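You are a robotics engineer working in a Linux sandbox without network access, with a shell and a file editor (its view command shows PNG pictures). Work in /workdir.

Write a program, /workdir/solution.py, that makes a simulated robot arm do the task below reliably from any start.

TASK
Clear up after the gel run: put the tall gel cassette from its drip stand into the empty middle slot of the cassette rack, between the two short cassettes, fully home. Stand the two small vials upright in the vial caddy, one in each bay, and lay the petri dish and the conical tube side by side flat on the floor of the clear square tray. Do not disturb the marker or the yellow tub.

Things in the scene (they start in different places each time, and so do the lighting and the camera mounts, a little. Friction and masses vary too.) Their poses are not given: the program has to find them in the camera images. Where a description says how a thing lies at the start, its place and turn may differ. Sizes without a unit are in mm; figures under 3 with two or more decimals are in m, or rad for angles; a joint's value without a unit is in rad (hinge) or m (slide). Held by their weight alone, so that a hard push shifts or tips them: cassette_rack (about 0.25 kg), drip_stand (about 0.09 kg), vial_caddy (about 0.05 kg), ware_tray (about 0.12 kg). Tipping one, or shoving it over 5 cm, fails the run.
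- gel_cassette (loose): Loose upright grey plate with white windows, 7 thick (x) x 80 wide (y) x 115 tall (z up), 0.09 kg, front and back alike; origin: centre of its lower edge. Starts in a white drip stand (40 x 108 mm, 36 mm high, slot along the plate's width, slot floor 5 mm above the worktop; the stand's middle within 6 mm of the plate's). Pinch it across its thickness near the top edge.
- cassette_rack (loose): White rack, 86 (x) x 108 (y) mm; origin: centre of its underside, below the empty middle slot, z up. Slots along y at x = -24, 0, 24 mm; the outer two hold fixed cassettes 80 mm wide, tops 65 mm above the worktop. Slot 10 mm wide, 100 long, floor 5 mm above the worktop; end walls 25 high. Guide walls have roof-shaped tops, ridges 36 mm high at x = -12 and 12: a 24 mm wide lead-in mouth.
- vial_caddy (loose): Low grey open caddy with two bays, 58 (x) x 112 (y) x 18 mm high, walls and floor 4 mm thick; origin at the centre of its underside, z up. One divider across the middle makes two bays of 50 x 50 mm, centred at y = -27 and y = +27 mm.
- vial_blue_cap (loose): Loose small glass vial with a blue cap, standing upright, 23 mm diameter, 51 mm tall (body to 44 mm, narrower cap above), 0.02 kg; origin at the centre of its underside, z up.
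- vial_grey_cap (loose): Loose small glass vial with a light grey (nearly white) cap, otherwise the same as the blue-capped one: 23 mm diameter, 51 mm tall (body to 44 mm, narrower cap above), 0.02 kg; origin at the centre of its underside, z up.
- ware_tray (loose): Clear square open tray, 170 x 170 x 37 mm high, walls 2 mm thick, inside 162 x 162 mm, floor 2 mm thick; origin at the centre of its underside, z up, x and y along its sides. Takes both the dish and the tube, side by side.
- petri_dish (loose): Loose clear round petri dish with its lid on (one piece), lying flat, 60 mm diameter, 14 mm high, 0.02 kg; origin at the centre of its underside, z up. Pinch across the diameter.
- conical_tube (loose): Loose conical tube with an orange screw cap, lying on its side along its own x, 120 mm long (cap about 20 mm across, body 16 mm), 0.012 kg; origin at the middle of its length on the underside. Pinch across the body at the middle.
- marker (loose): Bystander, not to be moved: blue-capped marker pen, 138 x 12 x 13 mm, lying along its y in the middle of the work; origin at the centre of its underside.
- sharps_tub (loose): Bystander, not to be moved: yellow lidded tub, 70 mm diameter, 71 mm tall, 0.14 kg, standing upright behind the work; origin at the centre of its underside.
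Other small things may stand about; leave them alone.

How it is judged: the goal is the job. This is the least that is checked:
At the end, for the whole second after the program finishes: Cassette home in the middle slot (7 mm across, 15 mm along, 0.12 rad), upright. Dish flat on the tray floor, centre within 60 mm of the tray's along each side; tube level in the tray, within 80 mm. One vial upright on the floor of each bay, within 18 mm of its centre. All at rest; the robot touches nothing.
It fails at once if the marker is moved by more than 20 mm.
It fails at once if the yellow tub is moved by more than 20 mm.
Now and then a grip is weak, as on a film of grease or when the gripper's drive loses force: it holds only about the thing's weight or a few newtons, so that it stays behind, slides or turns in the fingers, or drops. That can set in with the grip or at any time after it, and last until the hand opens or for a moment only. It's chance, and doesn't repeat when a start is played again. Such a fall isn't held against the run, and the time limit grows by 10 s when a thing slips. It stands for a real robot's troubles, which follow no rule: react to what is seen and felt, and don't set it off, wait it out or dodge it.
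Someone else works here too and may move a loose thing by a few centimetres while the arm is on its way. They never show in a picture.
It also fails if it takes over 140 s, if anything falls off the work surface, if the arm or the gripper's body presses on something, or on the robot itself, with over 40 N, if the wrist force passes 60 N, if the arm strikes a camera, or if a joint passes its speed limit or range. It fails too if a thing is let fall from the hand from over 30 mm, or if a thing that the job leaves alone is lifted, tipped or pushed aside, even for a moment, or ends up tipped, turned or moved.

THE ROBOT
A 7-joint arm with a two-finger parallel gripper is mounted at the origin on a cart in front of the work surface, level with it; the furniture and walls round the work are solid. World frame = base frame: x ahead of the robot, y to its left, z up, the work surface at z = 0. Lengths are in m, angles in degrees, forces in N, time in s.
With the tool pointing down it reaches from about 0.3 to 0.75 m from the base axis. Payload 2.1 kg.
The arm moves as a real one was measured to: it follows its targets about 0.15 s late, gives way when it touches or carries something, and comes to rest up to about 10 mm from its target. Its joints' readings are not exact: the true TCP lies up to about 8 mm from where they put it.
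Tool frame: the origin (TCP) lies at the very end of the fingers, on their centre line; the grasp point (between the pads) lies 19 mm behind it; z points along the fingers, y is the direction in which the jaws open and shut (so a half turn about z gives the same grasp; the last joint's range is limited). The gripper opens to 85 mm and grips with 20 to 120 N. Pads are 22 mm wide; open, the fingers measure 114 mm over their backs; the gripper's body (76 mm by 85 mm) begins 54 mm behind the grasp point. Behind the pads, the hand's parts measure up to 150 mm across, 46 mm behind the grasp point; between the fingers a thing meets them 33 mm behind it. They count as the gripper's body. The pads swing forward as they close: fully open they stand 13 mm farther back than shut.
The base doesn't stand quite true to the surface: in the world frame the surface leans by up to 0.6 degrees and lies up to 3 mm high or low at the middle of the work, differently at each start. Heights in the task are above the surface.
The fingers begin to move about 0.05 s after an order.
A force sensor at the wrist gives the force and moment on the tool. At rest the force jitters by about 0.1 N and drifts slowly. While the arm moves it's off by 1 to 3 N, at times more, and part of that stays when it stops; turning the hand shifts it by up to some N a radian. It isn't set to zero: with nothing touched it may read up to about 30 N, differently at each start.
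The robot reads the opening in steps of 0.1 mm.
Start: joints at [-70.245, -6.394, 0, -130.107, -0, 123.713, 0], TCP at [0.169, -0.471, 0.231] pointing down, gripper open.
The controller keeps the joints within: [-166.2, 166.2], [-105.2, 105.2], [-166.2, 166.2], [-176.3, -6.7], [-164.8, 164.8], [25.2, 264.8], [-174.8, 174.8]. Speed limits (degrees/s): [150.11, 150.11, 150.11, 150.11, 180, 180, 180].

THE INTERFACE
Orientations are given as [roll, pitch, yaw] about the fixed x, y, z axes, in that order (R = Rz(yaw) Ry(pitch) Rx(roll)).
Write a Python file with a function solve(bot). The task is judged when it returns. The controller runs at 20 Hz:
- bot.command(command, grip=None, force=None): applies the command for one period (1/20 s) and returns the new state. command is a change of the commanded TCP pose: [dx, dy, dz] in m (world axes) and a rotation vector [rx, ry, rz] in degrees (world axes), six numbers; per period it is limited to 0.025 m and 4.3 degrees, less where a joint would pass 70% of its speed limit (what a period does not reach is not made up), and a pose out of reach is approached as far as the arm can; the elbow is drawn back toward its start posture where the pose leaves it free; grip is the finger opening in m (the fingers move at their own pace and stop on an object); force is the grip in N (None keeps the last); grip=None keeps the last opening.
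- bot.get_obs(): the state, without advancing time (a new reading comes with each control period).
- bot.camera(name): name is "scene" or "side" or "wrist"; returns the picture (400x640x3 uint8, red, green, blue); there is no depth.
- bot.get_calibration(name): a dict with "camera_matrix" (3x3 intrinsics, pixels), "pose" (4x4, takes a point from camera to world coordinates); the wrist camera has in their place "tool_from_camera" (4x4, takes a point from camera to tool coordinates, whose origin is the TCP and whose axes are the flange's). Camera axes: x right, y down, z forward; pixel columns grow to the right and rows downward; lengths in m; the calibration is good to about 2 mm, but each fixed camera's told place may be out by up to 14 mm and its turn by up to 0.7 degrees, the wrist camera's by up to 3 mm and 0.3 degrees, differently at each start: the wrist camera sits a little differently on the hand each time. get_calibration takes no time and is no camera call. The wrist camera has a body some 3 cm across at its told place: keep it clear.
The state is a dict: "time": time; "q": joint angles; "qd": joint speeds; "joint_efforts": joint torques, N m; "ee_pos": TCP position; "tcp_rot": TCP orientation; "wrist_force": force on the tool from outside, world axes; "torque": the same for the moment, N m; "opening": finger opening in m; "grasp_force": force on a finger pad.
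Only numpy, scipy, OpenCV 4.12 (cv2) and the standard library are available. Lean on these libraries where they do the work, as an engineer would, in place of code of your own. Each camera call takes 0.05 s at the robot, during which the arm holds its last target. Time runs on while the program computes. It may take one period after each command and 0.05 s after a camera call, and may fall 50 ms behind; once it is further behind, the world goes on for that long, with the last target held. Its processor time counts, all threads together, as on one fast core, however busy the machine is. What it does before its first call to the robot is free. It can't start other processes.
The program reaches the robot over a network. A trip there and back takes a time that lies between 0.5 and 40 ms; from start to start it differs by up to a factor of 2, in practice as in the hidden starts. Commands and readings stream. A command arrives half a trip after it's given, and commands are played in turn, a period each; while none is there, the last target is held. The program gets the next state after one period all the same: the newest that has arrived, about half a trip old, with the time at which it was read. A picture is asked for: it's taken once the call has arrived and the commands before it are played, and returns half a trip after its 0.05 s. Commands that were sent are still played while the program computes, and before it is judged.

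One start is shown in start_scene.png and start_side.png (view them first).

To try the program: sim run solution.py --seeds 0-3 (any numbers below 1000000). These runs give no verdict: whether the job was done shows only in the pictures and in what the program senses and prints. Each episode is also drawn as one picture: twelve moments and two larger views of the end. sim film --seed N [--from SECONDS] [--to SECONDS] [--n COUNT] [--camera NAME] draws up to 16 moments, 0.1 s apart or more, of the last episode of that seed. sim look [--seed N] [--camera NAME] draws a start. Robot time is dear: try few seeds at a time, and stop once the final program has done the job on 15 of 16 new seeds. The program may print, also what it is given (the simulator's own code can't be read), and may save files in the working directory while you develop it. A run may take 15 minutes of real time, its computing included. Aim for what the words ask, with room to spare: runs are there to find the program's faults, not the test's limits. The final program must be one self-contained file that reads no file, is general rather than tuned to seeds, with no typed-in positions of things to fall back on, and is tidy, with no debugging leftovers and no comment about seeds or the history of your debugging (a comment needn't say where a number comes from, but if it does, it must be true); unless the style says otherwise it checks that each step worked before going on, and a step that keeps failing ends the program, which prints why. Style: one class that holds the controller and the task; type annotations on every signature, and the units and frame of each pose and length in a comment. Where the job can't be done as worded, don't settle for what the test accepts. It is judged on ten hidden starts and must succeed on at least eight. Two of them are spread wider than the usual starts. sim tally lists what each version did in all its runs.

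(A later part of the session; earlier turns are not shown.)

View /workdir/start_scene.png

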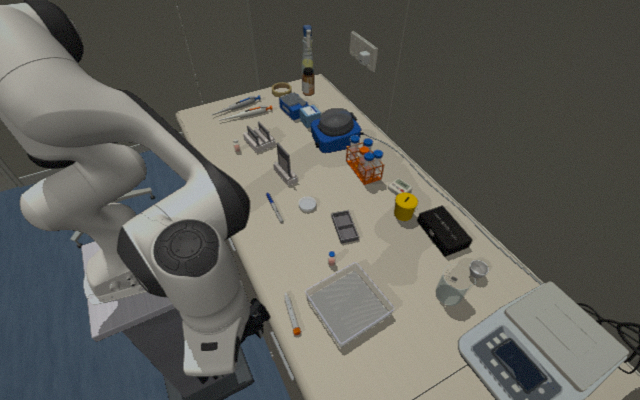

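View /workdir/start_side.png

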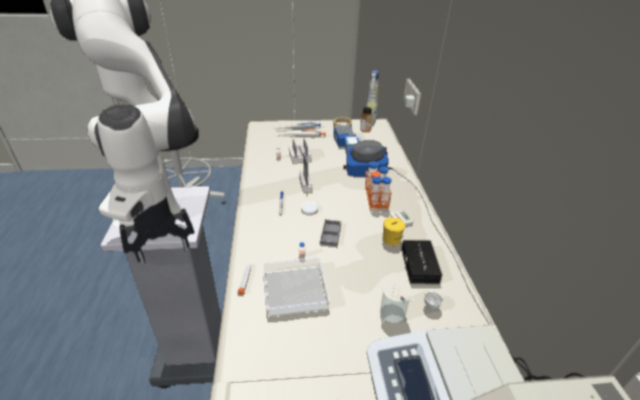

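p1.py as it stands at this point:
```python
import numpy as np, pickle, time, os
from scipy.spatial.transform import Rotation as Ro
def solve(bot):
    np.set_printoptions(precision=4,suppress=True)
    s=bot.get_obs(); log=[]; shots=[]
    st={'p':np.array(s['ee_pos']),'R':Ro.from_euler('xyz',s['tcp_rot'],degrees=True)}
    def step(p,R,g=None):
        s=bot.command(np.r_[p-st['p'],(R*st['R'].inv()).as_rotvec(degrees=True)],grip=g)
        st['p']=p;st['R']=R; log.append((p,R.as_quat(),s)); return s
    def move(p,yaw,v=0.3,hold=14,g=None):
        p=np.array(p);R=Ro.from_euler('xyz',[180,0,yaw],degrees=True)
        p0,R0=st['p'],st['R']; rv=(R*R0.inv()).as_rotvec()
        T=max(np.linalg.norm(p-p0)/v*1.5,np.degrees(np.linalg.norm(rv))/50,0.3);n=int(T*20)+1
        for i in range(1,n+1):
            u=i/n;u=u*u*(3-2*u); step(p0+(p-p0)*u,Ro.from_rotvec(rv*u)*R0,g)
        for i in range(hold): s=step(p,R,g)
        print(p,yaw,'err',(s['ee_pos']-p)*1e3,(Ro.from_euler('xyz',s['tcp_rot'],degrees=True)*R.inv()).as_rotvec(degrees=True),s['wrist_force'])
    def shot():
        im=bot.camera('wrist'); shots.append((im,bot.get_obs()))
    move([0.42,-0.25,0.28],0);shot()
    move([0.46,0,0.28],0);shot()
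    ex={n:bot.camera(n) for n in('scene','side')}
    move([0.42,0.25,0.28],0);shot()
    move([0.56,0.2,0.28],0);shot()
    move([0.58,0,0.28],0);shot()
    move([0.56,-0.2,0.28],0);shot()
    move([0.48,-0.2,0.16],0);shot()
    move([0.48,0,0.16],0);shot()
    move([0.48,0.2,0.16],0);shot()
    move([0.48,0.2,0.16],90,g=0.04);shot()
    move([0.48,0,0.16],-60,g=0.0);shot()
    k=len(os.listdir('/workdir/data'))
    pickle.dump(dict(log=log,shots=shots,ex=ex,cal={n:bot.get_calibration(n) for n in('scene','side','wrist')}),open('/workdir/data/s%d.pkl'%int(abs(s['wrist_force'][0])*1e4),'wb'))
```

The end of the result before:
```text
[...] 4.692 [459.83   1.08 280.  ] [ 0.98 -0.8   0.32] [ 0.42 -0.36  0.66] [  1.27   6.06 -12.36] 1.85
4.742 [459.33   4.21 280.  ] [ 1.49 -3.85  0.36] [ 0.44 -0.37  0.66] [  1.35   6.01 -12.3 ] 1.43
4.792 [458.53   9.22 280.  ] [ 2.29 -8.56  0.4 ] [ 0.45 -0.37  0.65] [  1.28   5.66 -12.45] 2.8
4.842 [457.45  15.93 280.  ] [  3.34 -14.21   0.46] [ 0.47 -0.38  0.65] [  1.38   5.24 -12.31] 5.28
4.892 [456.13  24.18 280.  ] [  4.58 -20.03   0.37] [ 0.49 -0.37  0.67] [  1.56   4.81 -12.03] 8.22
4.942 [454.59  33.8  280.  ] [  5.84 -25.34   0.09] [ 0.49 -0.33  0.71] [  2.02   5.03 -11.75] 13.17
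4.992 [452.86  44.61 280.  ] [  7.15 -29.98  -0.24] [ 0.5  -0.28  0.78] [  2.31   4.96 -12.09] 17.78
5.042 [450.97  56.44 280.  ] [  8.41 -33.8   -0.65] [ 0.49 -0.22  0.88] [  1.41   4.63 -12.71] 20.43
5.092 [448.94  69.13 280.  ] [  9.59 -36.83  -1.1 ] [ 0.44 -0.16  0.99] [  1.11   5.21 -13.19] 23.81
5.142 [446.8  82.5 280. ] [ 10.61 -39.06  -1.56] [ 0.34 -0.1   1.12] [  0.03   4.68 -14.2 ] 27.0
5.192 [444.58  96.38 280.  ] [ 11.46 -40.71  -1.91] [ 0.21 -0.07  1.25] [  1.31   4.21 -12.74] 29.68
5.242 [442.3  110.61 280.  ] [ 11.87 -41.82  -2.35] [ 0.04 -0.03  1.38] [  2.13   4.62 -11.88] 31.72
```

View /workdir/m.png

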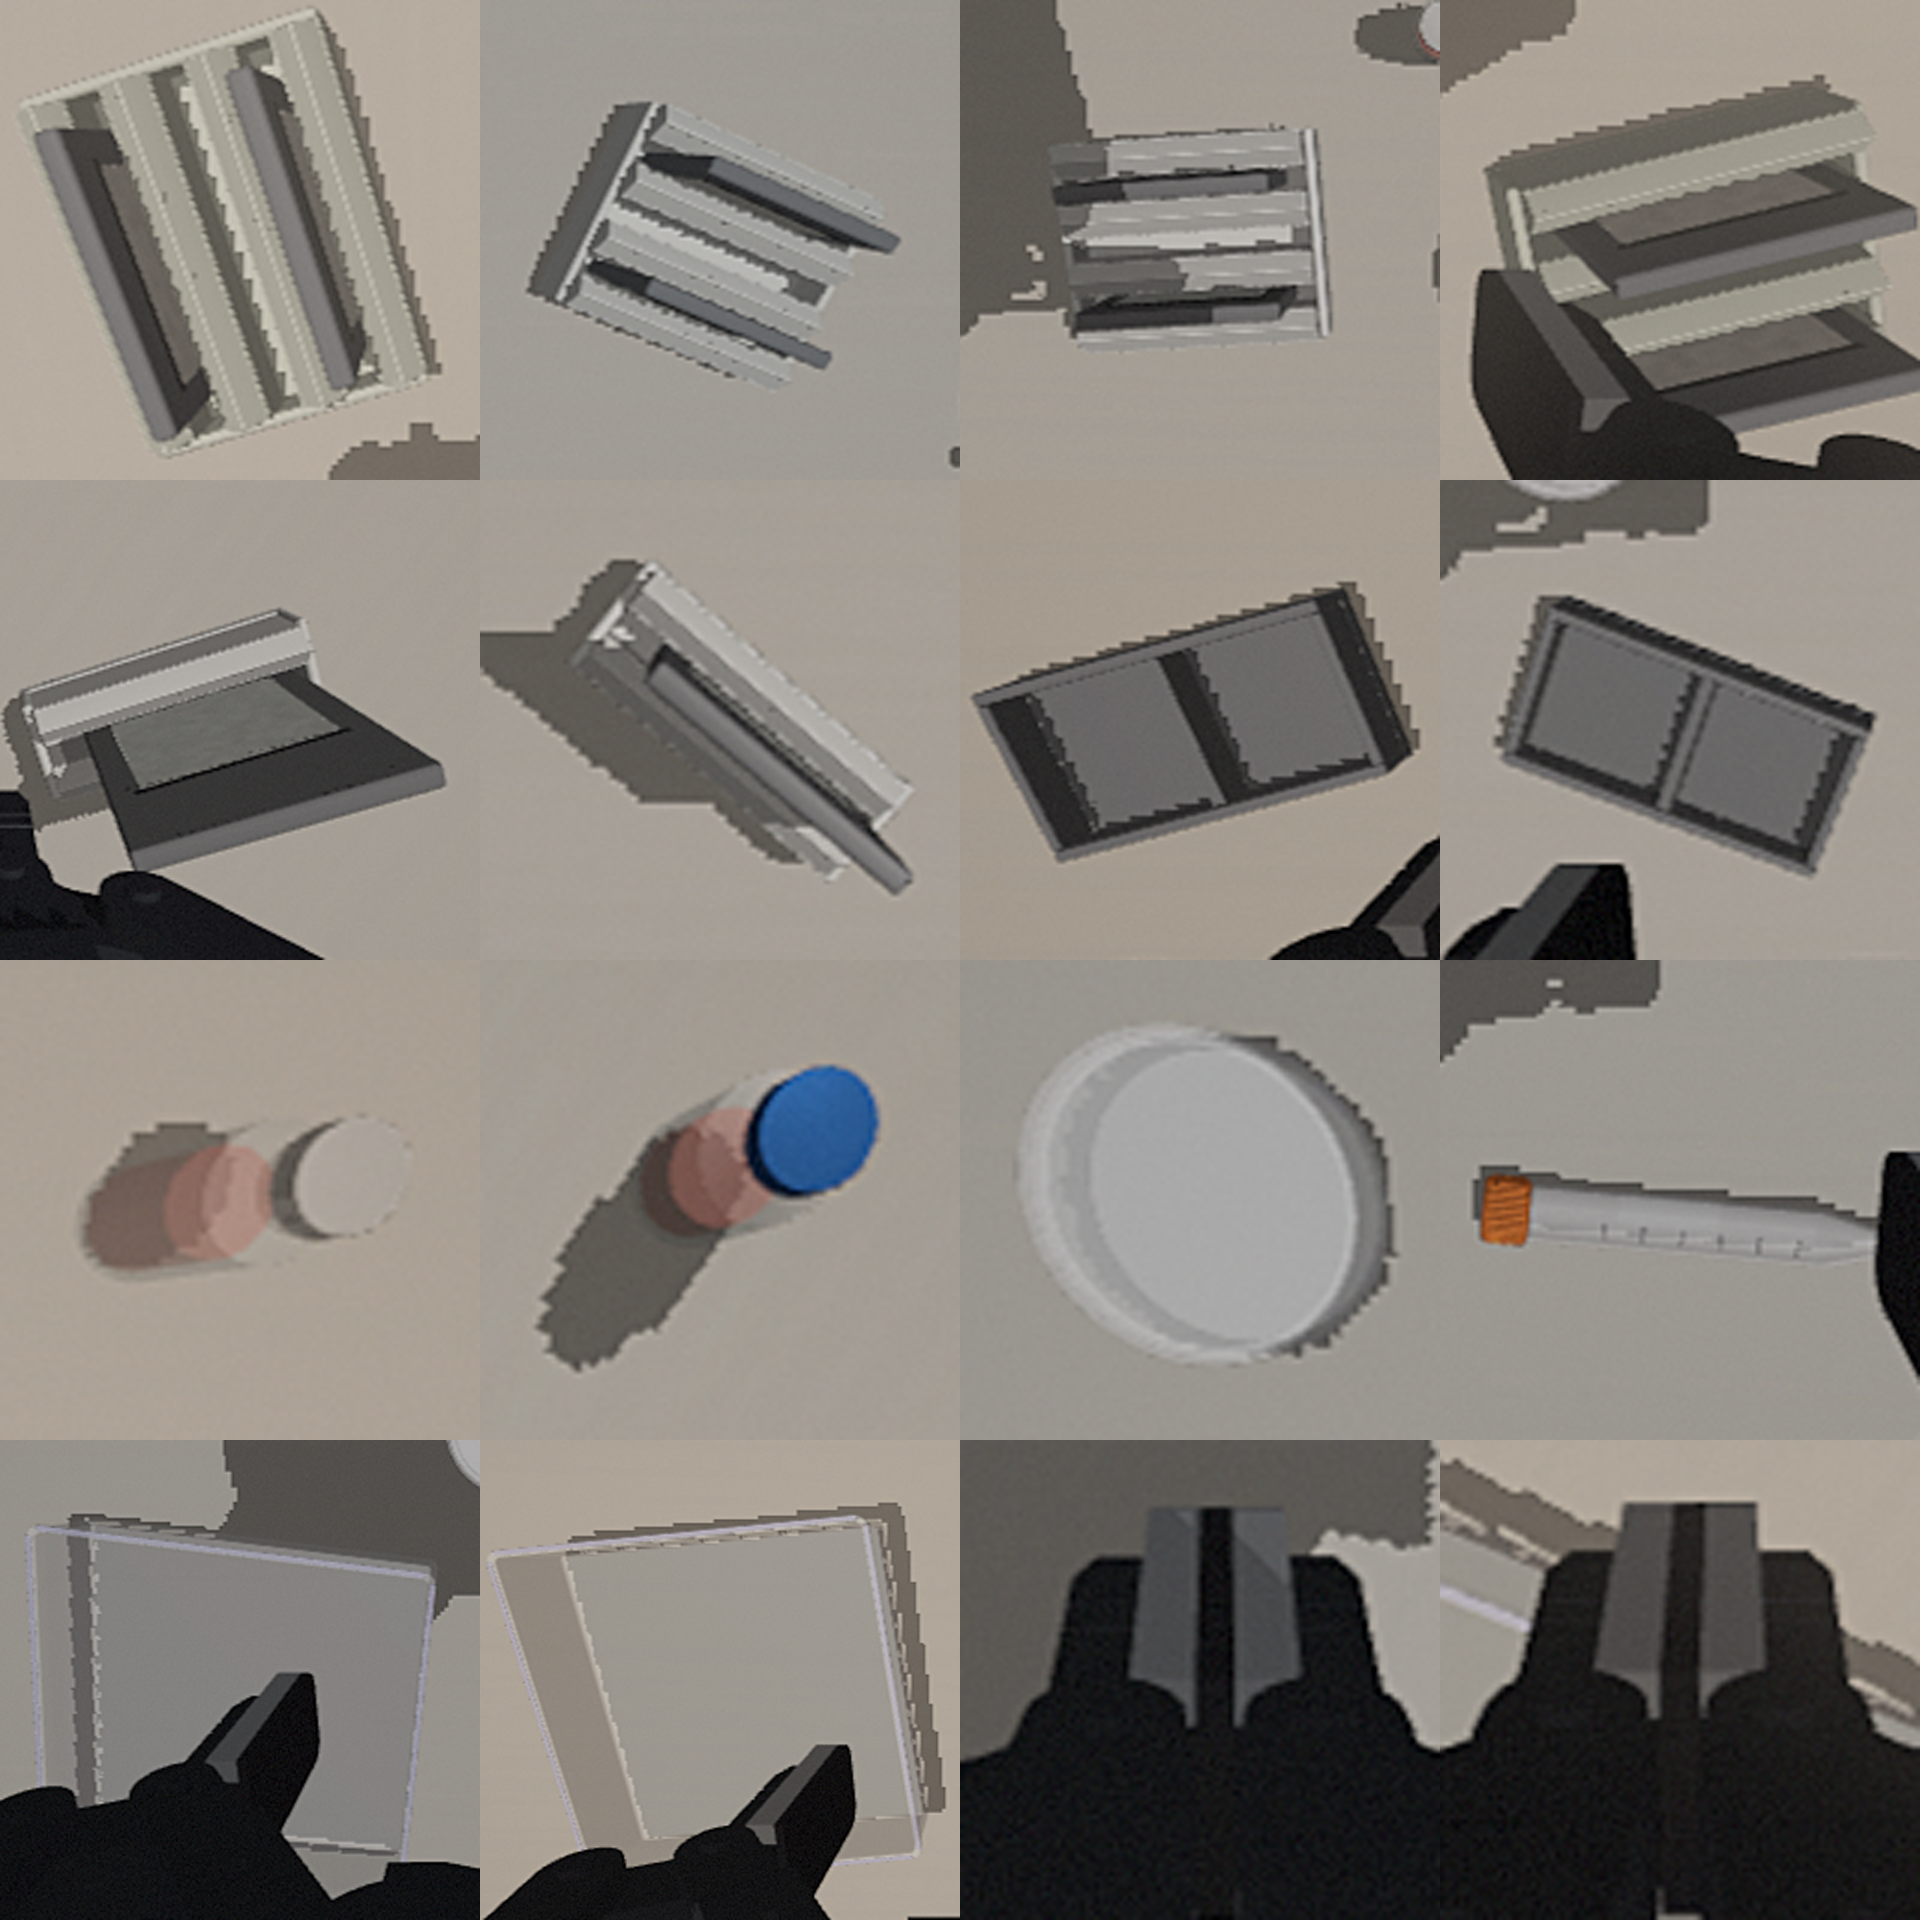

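```bash
cd /workdir; python3 -c "
import cv2,numpy as np,pickle,glob
D=[pickle.load(open(f'data/a{i}.pkl','rb')) for i in range(3)]
rows=[]
for s,k in [(0,5),(0,3),(1,4),(2,4),(2,1)]:
    im=D[s]['shots'][k][0]; L=np.log(cv2.GaussianBlur(im.astype(np.float32),(0,0),0.8)+2)
    b=L[...,2]-L[...,0]; m=L[...,0]+L[...,2]-2*L[...,1]
    print(np.median(b[:250]),np.median(m[:250]),np.median(im[:250],axis=(0,1)))
    b-=np.median(b[:250]);m-=np.median(m[:250])
    f=lambda x:cv2.applyColorMap(np.clip(128+x*128/0.2,0,255).astype(np.uint8),cv2.COLORMAP_TURBO)
    rows.append(np.hstack([im[...,::-1],f(b),f(m)]))
cv2.imwrite('m.png',np.vstack(rows))
"
```

View /workdir/m.png

```text
-0.07220888 -0.01497364 [146. 142. 136.]
-0.069699764 -0.015206337 [158. 154. 147.]
-0.14111996 -0.017871857 [167. 157. 144.]
-0.09208536 -0.014907837 [163. 157. 148.]
-0.09818506 -0.018118858 [153. 147. 138.]
```

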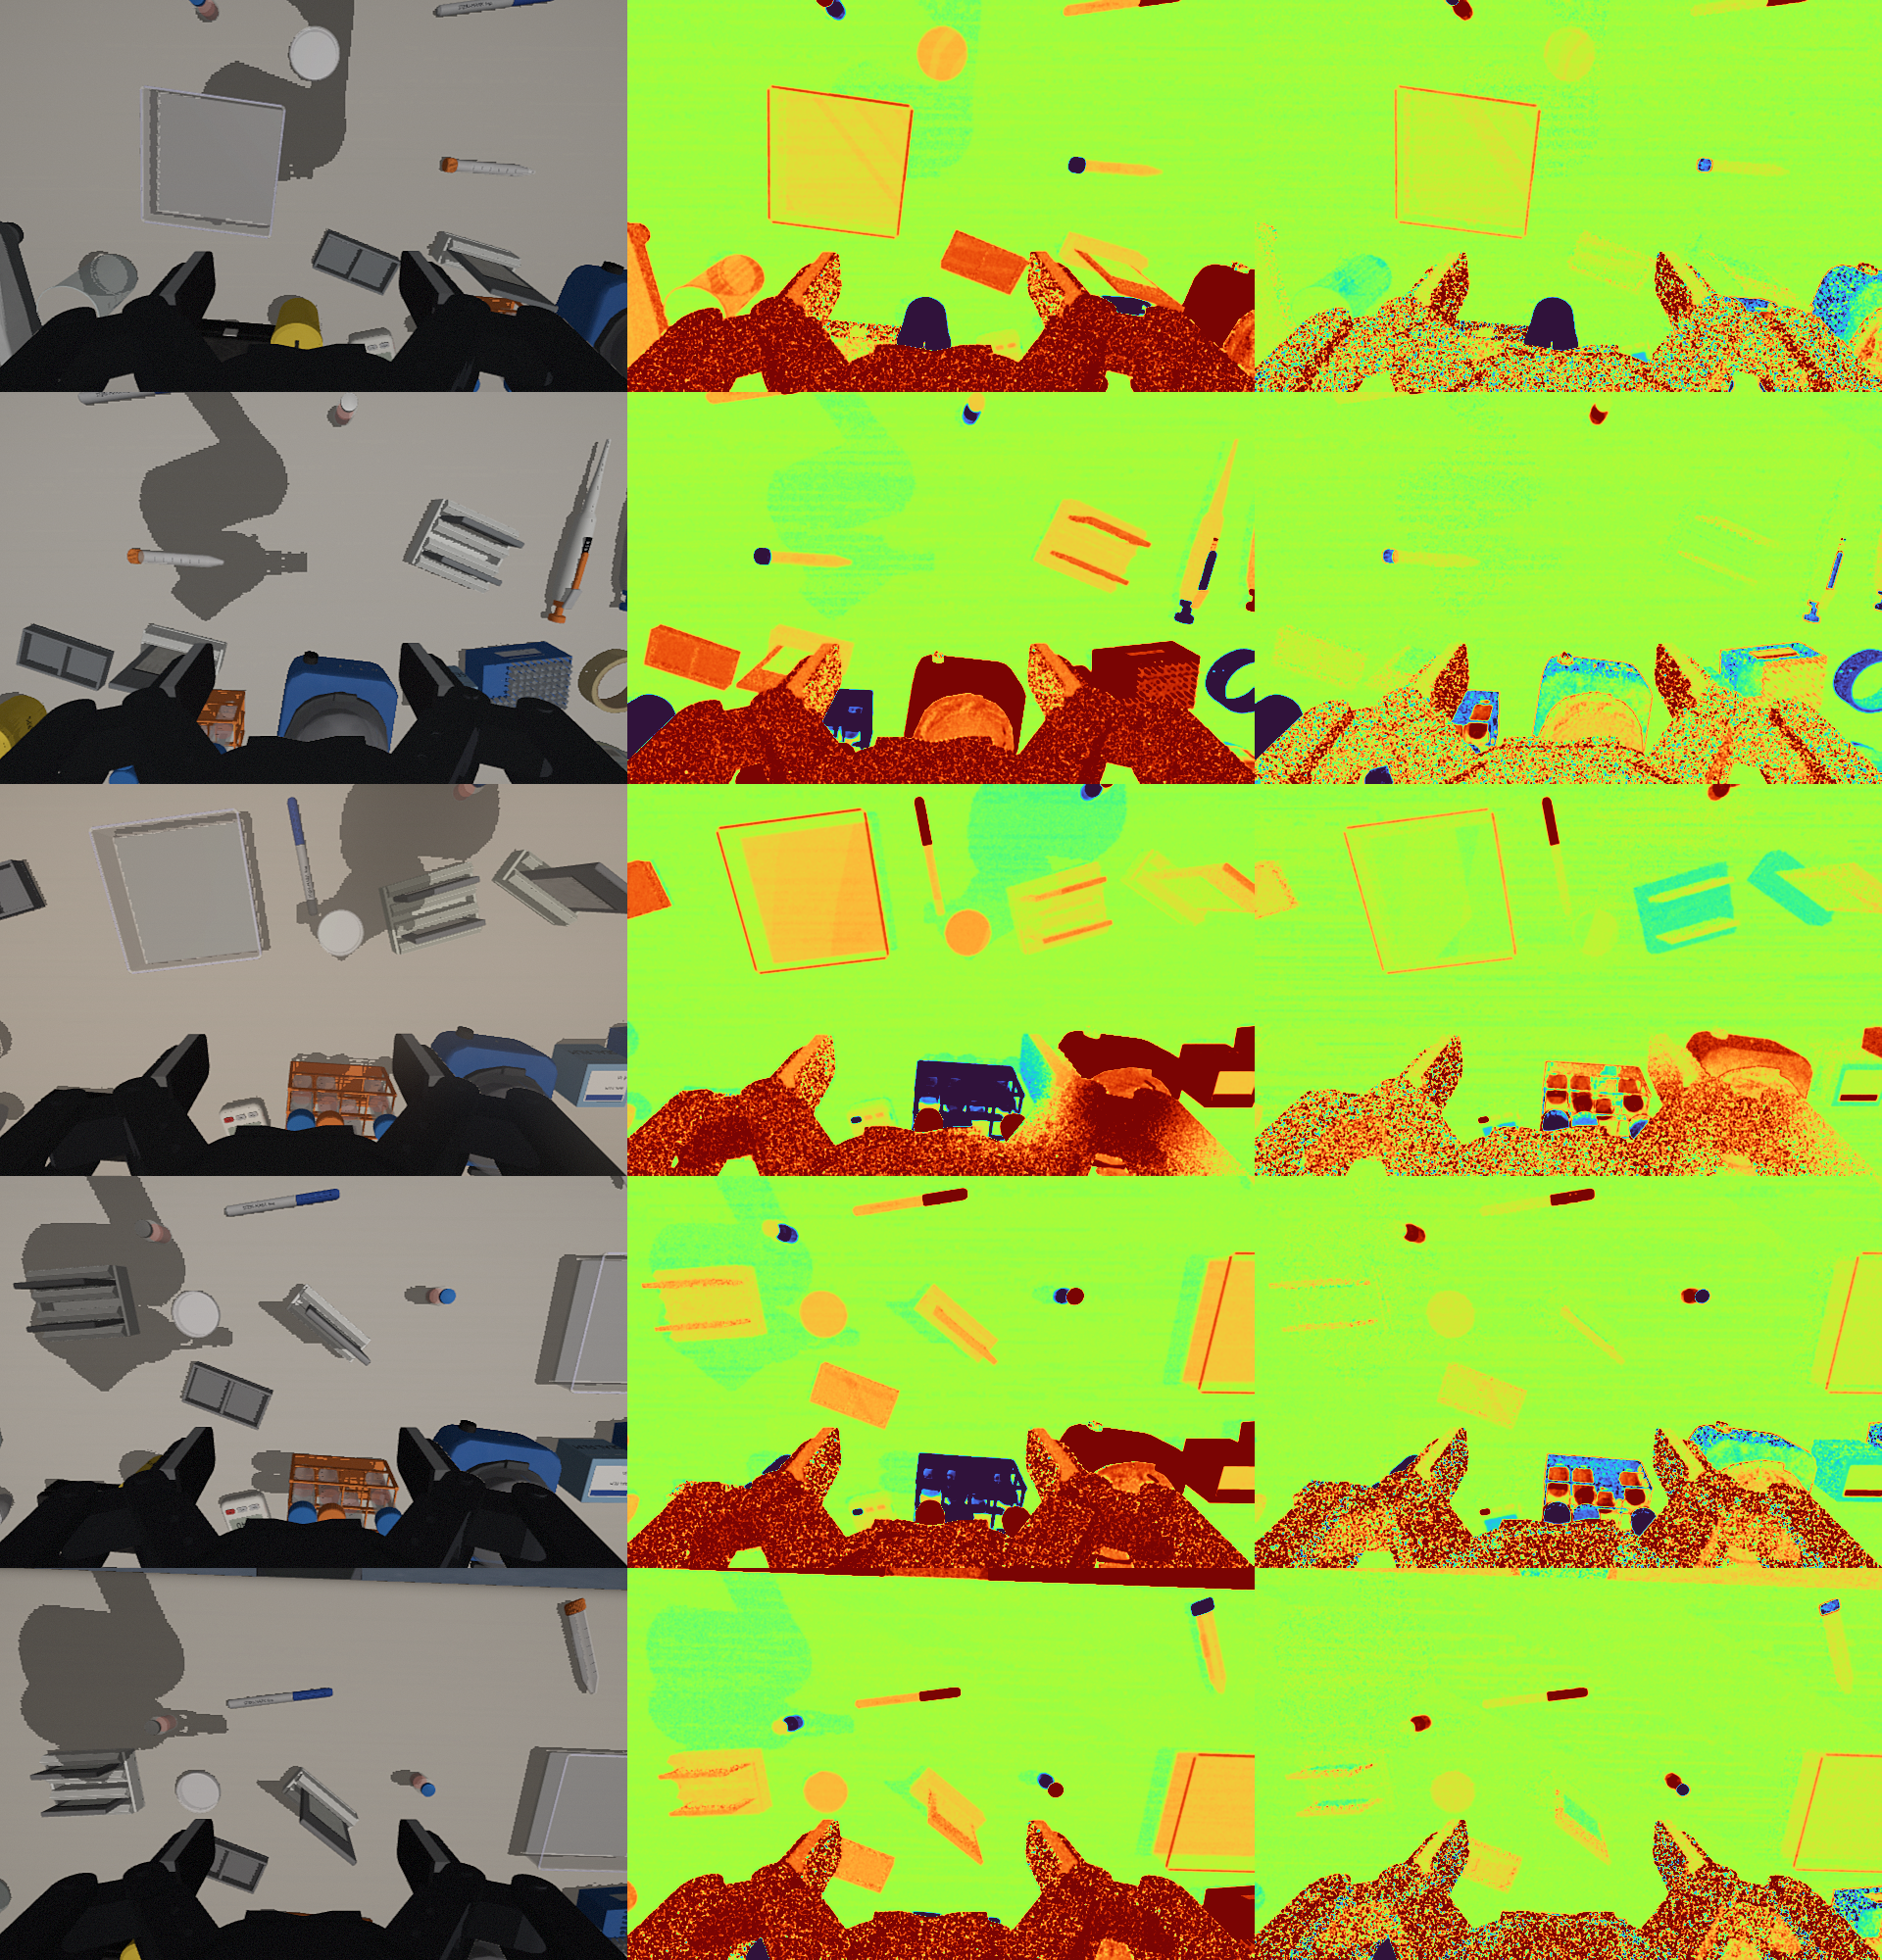

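```bash
cd /workdir; python3 - <<'E'
s=open('p1.py').read()
a=s.index("    move([0.42,-0.25"); b=s.index("    k=len(")
s=s[:a]+"""    for p in [(0.44,-0.24),(0.46,0),(0.44,0.24),(0.60,0.22),(0.62,0),(0.60,-0.22)]:
        move([*p,0.33],0,v=0.45,hold=7);shot()
    ex={}
"""+s[b:]
s=s.replace("        print(p,yaw","        0 and print(p,yaw").replace("    pickle.dump","    print('ID',int(abs(s['wrist_force'][0])*1e4))\n    pickle.dump")
open('p2.py','w').write(s)
E
sim run p2.py --seeds 3-14 > o.txt; grep -v drawn o.txt | head -20; python3 - <<'E'
import re,os
for sd,i in re.findall(r'seed (\d+): ran.*?ID (\d+)',open('/workdir/o.txt').read(),re.S): os.rename(f'/workdir/data/s{i}.pkl',f'/workdir/data/a{sd}.pkl')
E
grep upsets o.txt
python3 -c "
import cv2,numpy as np,pickle,glob
rows=[]
for s in range(3,15):
  D=pickle.load(open(f'data/a{s}.pkl','rb'));r=[]
  for k in (3,5):
    im=D['shots'][k][0]; L=np.log(cv2.GaussianBlur(im.astype(np.float32),(0,0),0.8)+2)
    b=L[...,2]-L[...,0]; m=L[...,0]+L[...,2]-2*L[...,1]
    print(s,np.median(b[:250]),np.median(m[:250]),np.median(im[:250],axis=(0,1)))
    b-=np.median(b[:250]);m-=np.median(m[:250])
    c=np.clip(128+np.dstack([b*1.0+m*.3,-m*.7,-b+m*.3])*128/0.12,0,255).astype(np.uint8)
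    r+=[im[:290,:,::-1],c[:290]]
  rows.append(np.hstack(r))
cv2.imwrite('m.png',np.vstack(rows[:6]));cv2.imwrite('m2.png',np.vstack(rows[6:]))
"
```

View /workdir/m.png

View /workdir/m2.png

```text
seed 3: ran (9.02 s)
  peaks (forces smoothed over 0.04 s; joint_speed as a share of its limit): {'wrist_N': 3.19, 'joint_speed': 0.5}
  printed:
    ID 34360
seed 4: ran (9.0 s)
  peaks (forces smoothed over 0.04 s; joint_speed as a share of its limit): {'wrist_N': 3.19, 'joint_speed': 0.5}
  printed:
    ID 85143
seed 5: ran (8.98 s)
  peaks (forces smoothed over 0.04 s; joint_speed as a share of its limit): {'wrist_N': 3.18, 'joint_speed': 0.5}
  printed:
    ID 17097
seed 6: ran (9.01 s)
  peaks (forces smoothed over 0.04 s; joint_speed as a share of its limit): {'wrist_N': 3.17, 'joint_speed': 0.5}
  printed:
    ID 38550
seed 7: ran (9.0 s)
  peaks (forces smoothed over 0.04 s; joint_speed as a share of its limit): {'wrist_N': 3.17, 'joint_speed': 0.5}
  printed:
    ID 20359
3 -0.08372927 -0.020809174 [179. 174. 165.]
3 -0.08634281 -0.02341175 [174. 169. 159.]
4 -0.057044983 -0.034147263 [177. 175. 167.]
4 -0.061754704 -0.03724003 [165. 163. 155.]
5 -0.080176115 -0.054034233 [188. 186. 173.]
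5 -0.079965115 -0.057204247 [182. 180. 168.]
6 -0.07139444 -0.023085117 [161. 157. 150.]
6 -0.074771166 -0.023198128 [153. 149. 142.]
7 -0.08479166 -0.013595581 [169. 163. 155.]
7 -0.08895254 -0.014726639 [163. 157. 149.]
8 -0.11604953 -0.051453114 [185. 179. 164.]
8 -0.12122822 -0.054977417 [177. 171. 156.]
9 -0.08516121 -0.014108658 [171. 165. 156.]
9 -0.08908248 -0.0144023895 [158. 152. 144.]
10 -0.12877059 -0.030741692 [167. 159. 146.]
10 -0.13357687 -0.032815933 [157. 149. 137.]
11 -0.08909321 0.0015735626 [177. 169. 161.]
11 -0.09153414 0.0038414001 [170. 162. 155.]
12 -0.05709958 -0.011232376 [184. 179. 173.]
12 -0.061375618 -0.011692047 [177. 172. 166.]
13 -0.06797457 -0.01783371 [177. 172. 165.]
13 -0.06903553 -0.021256447 [166. 163. 155.]
14 -0.10194135 -0.0073451996 [164. 156. 147.]
14 -0.1062088 -0.0089941025 [156. 149. 140.]
```

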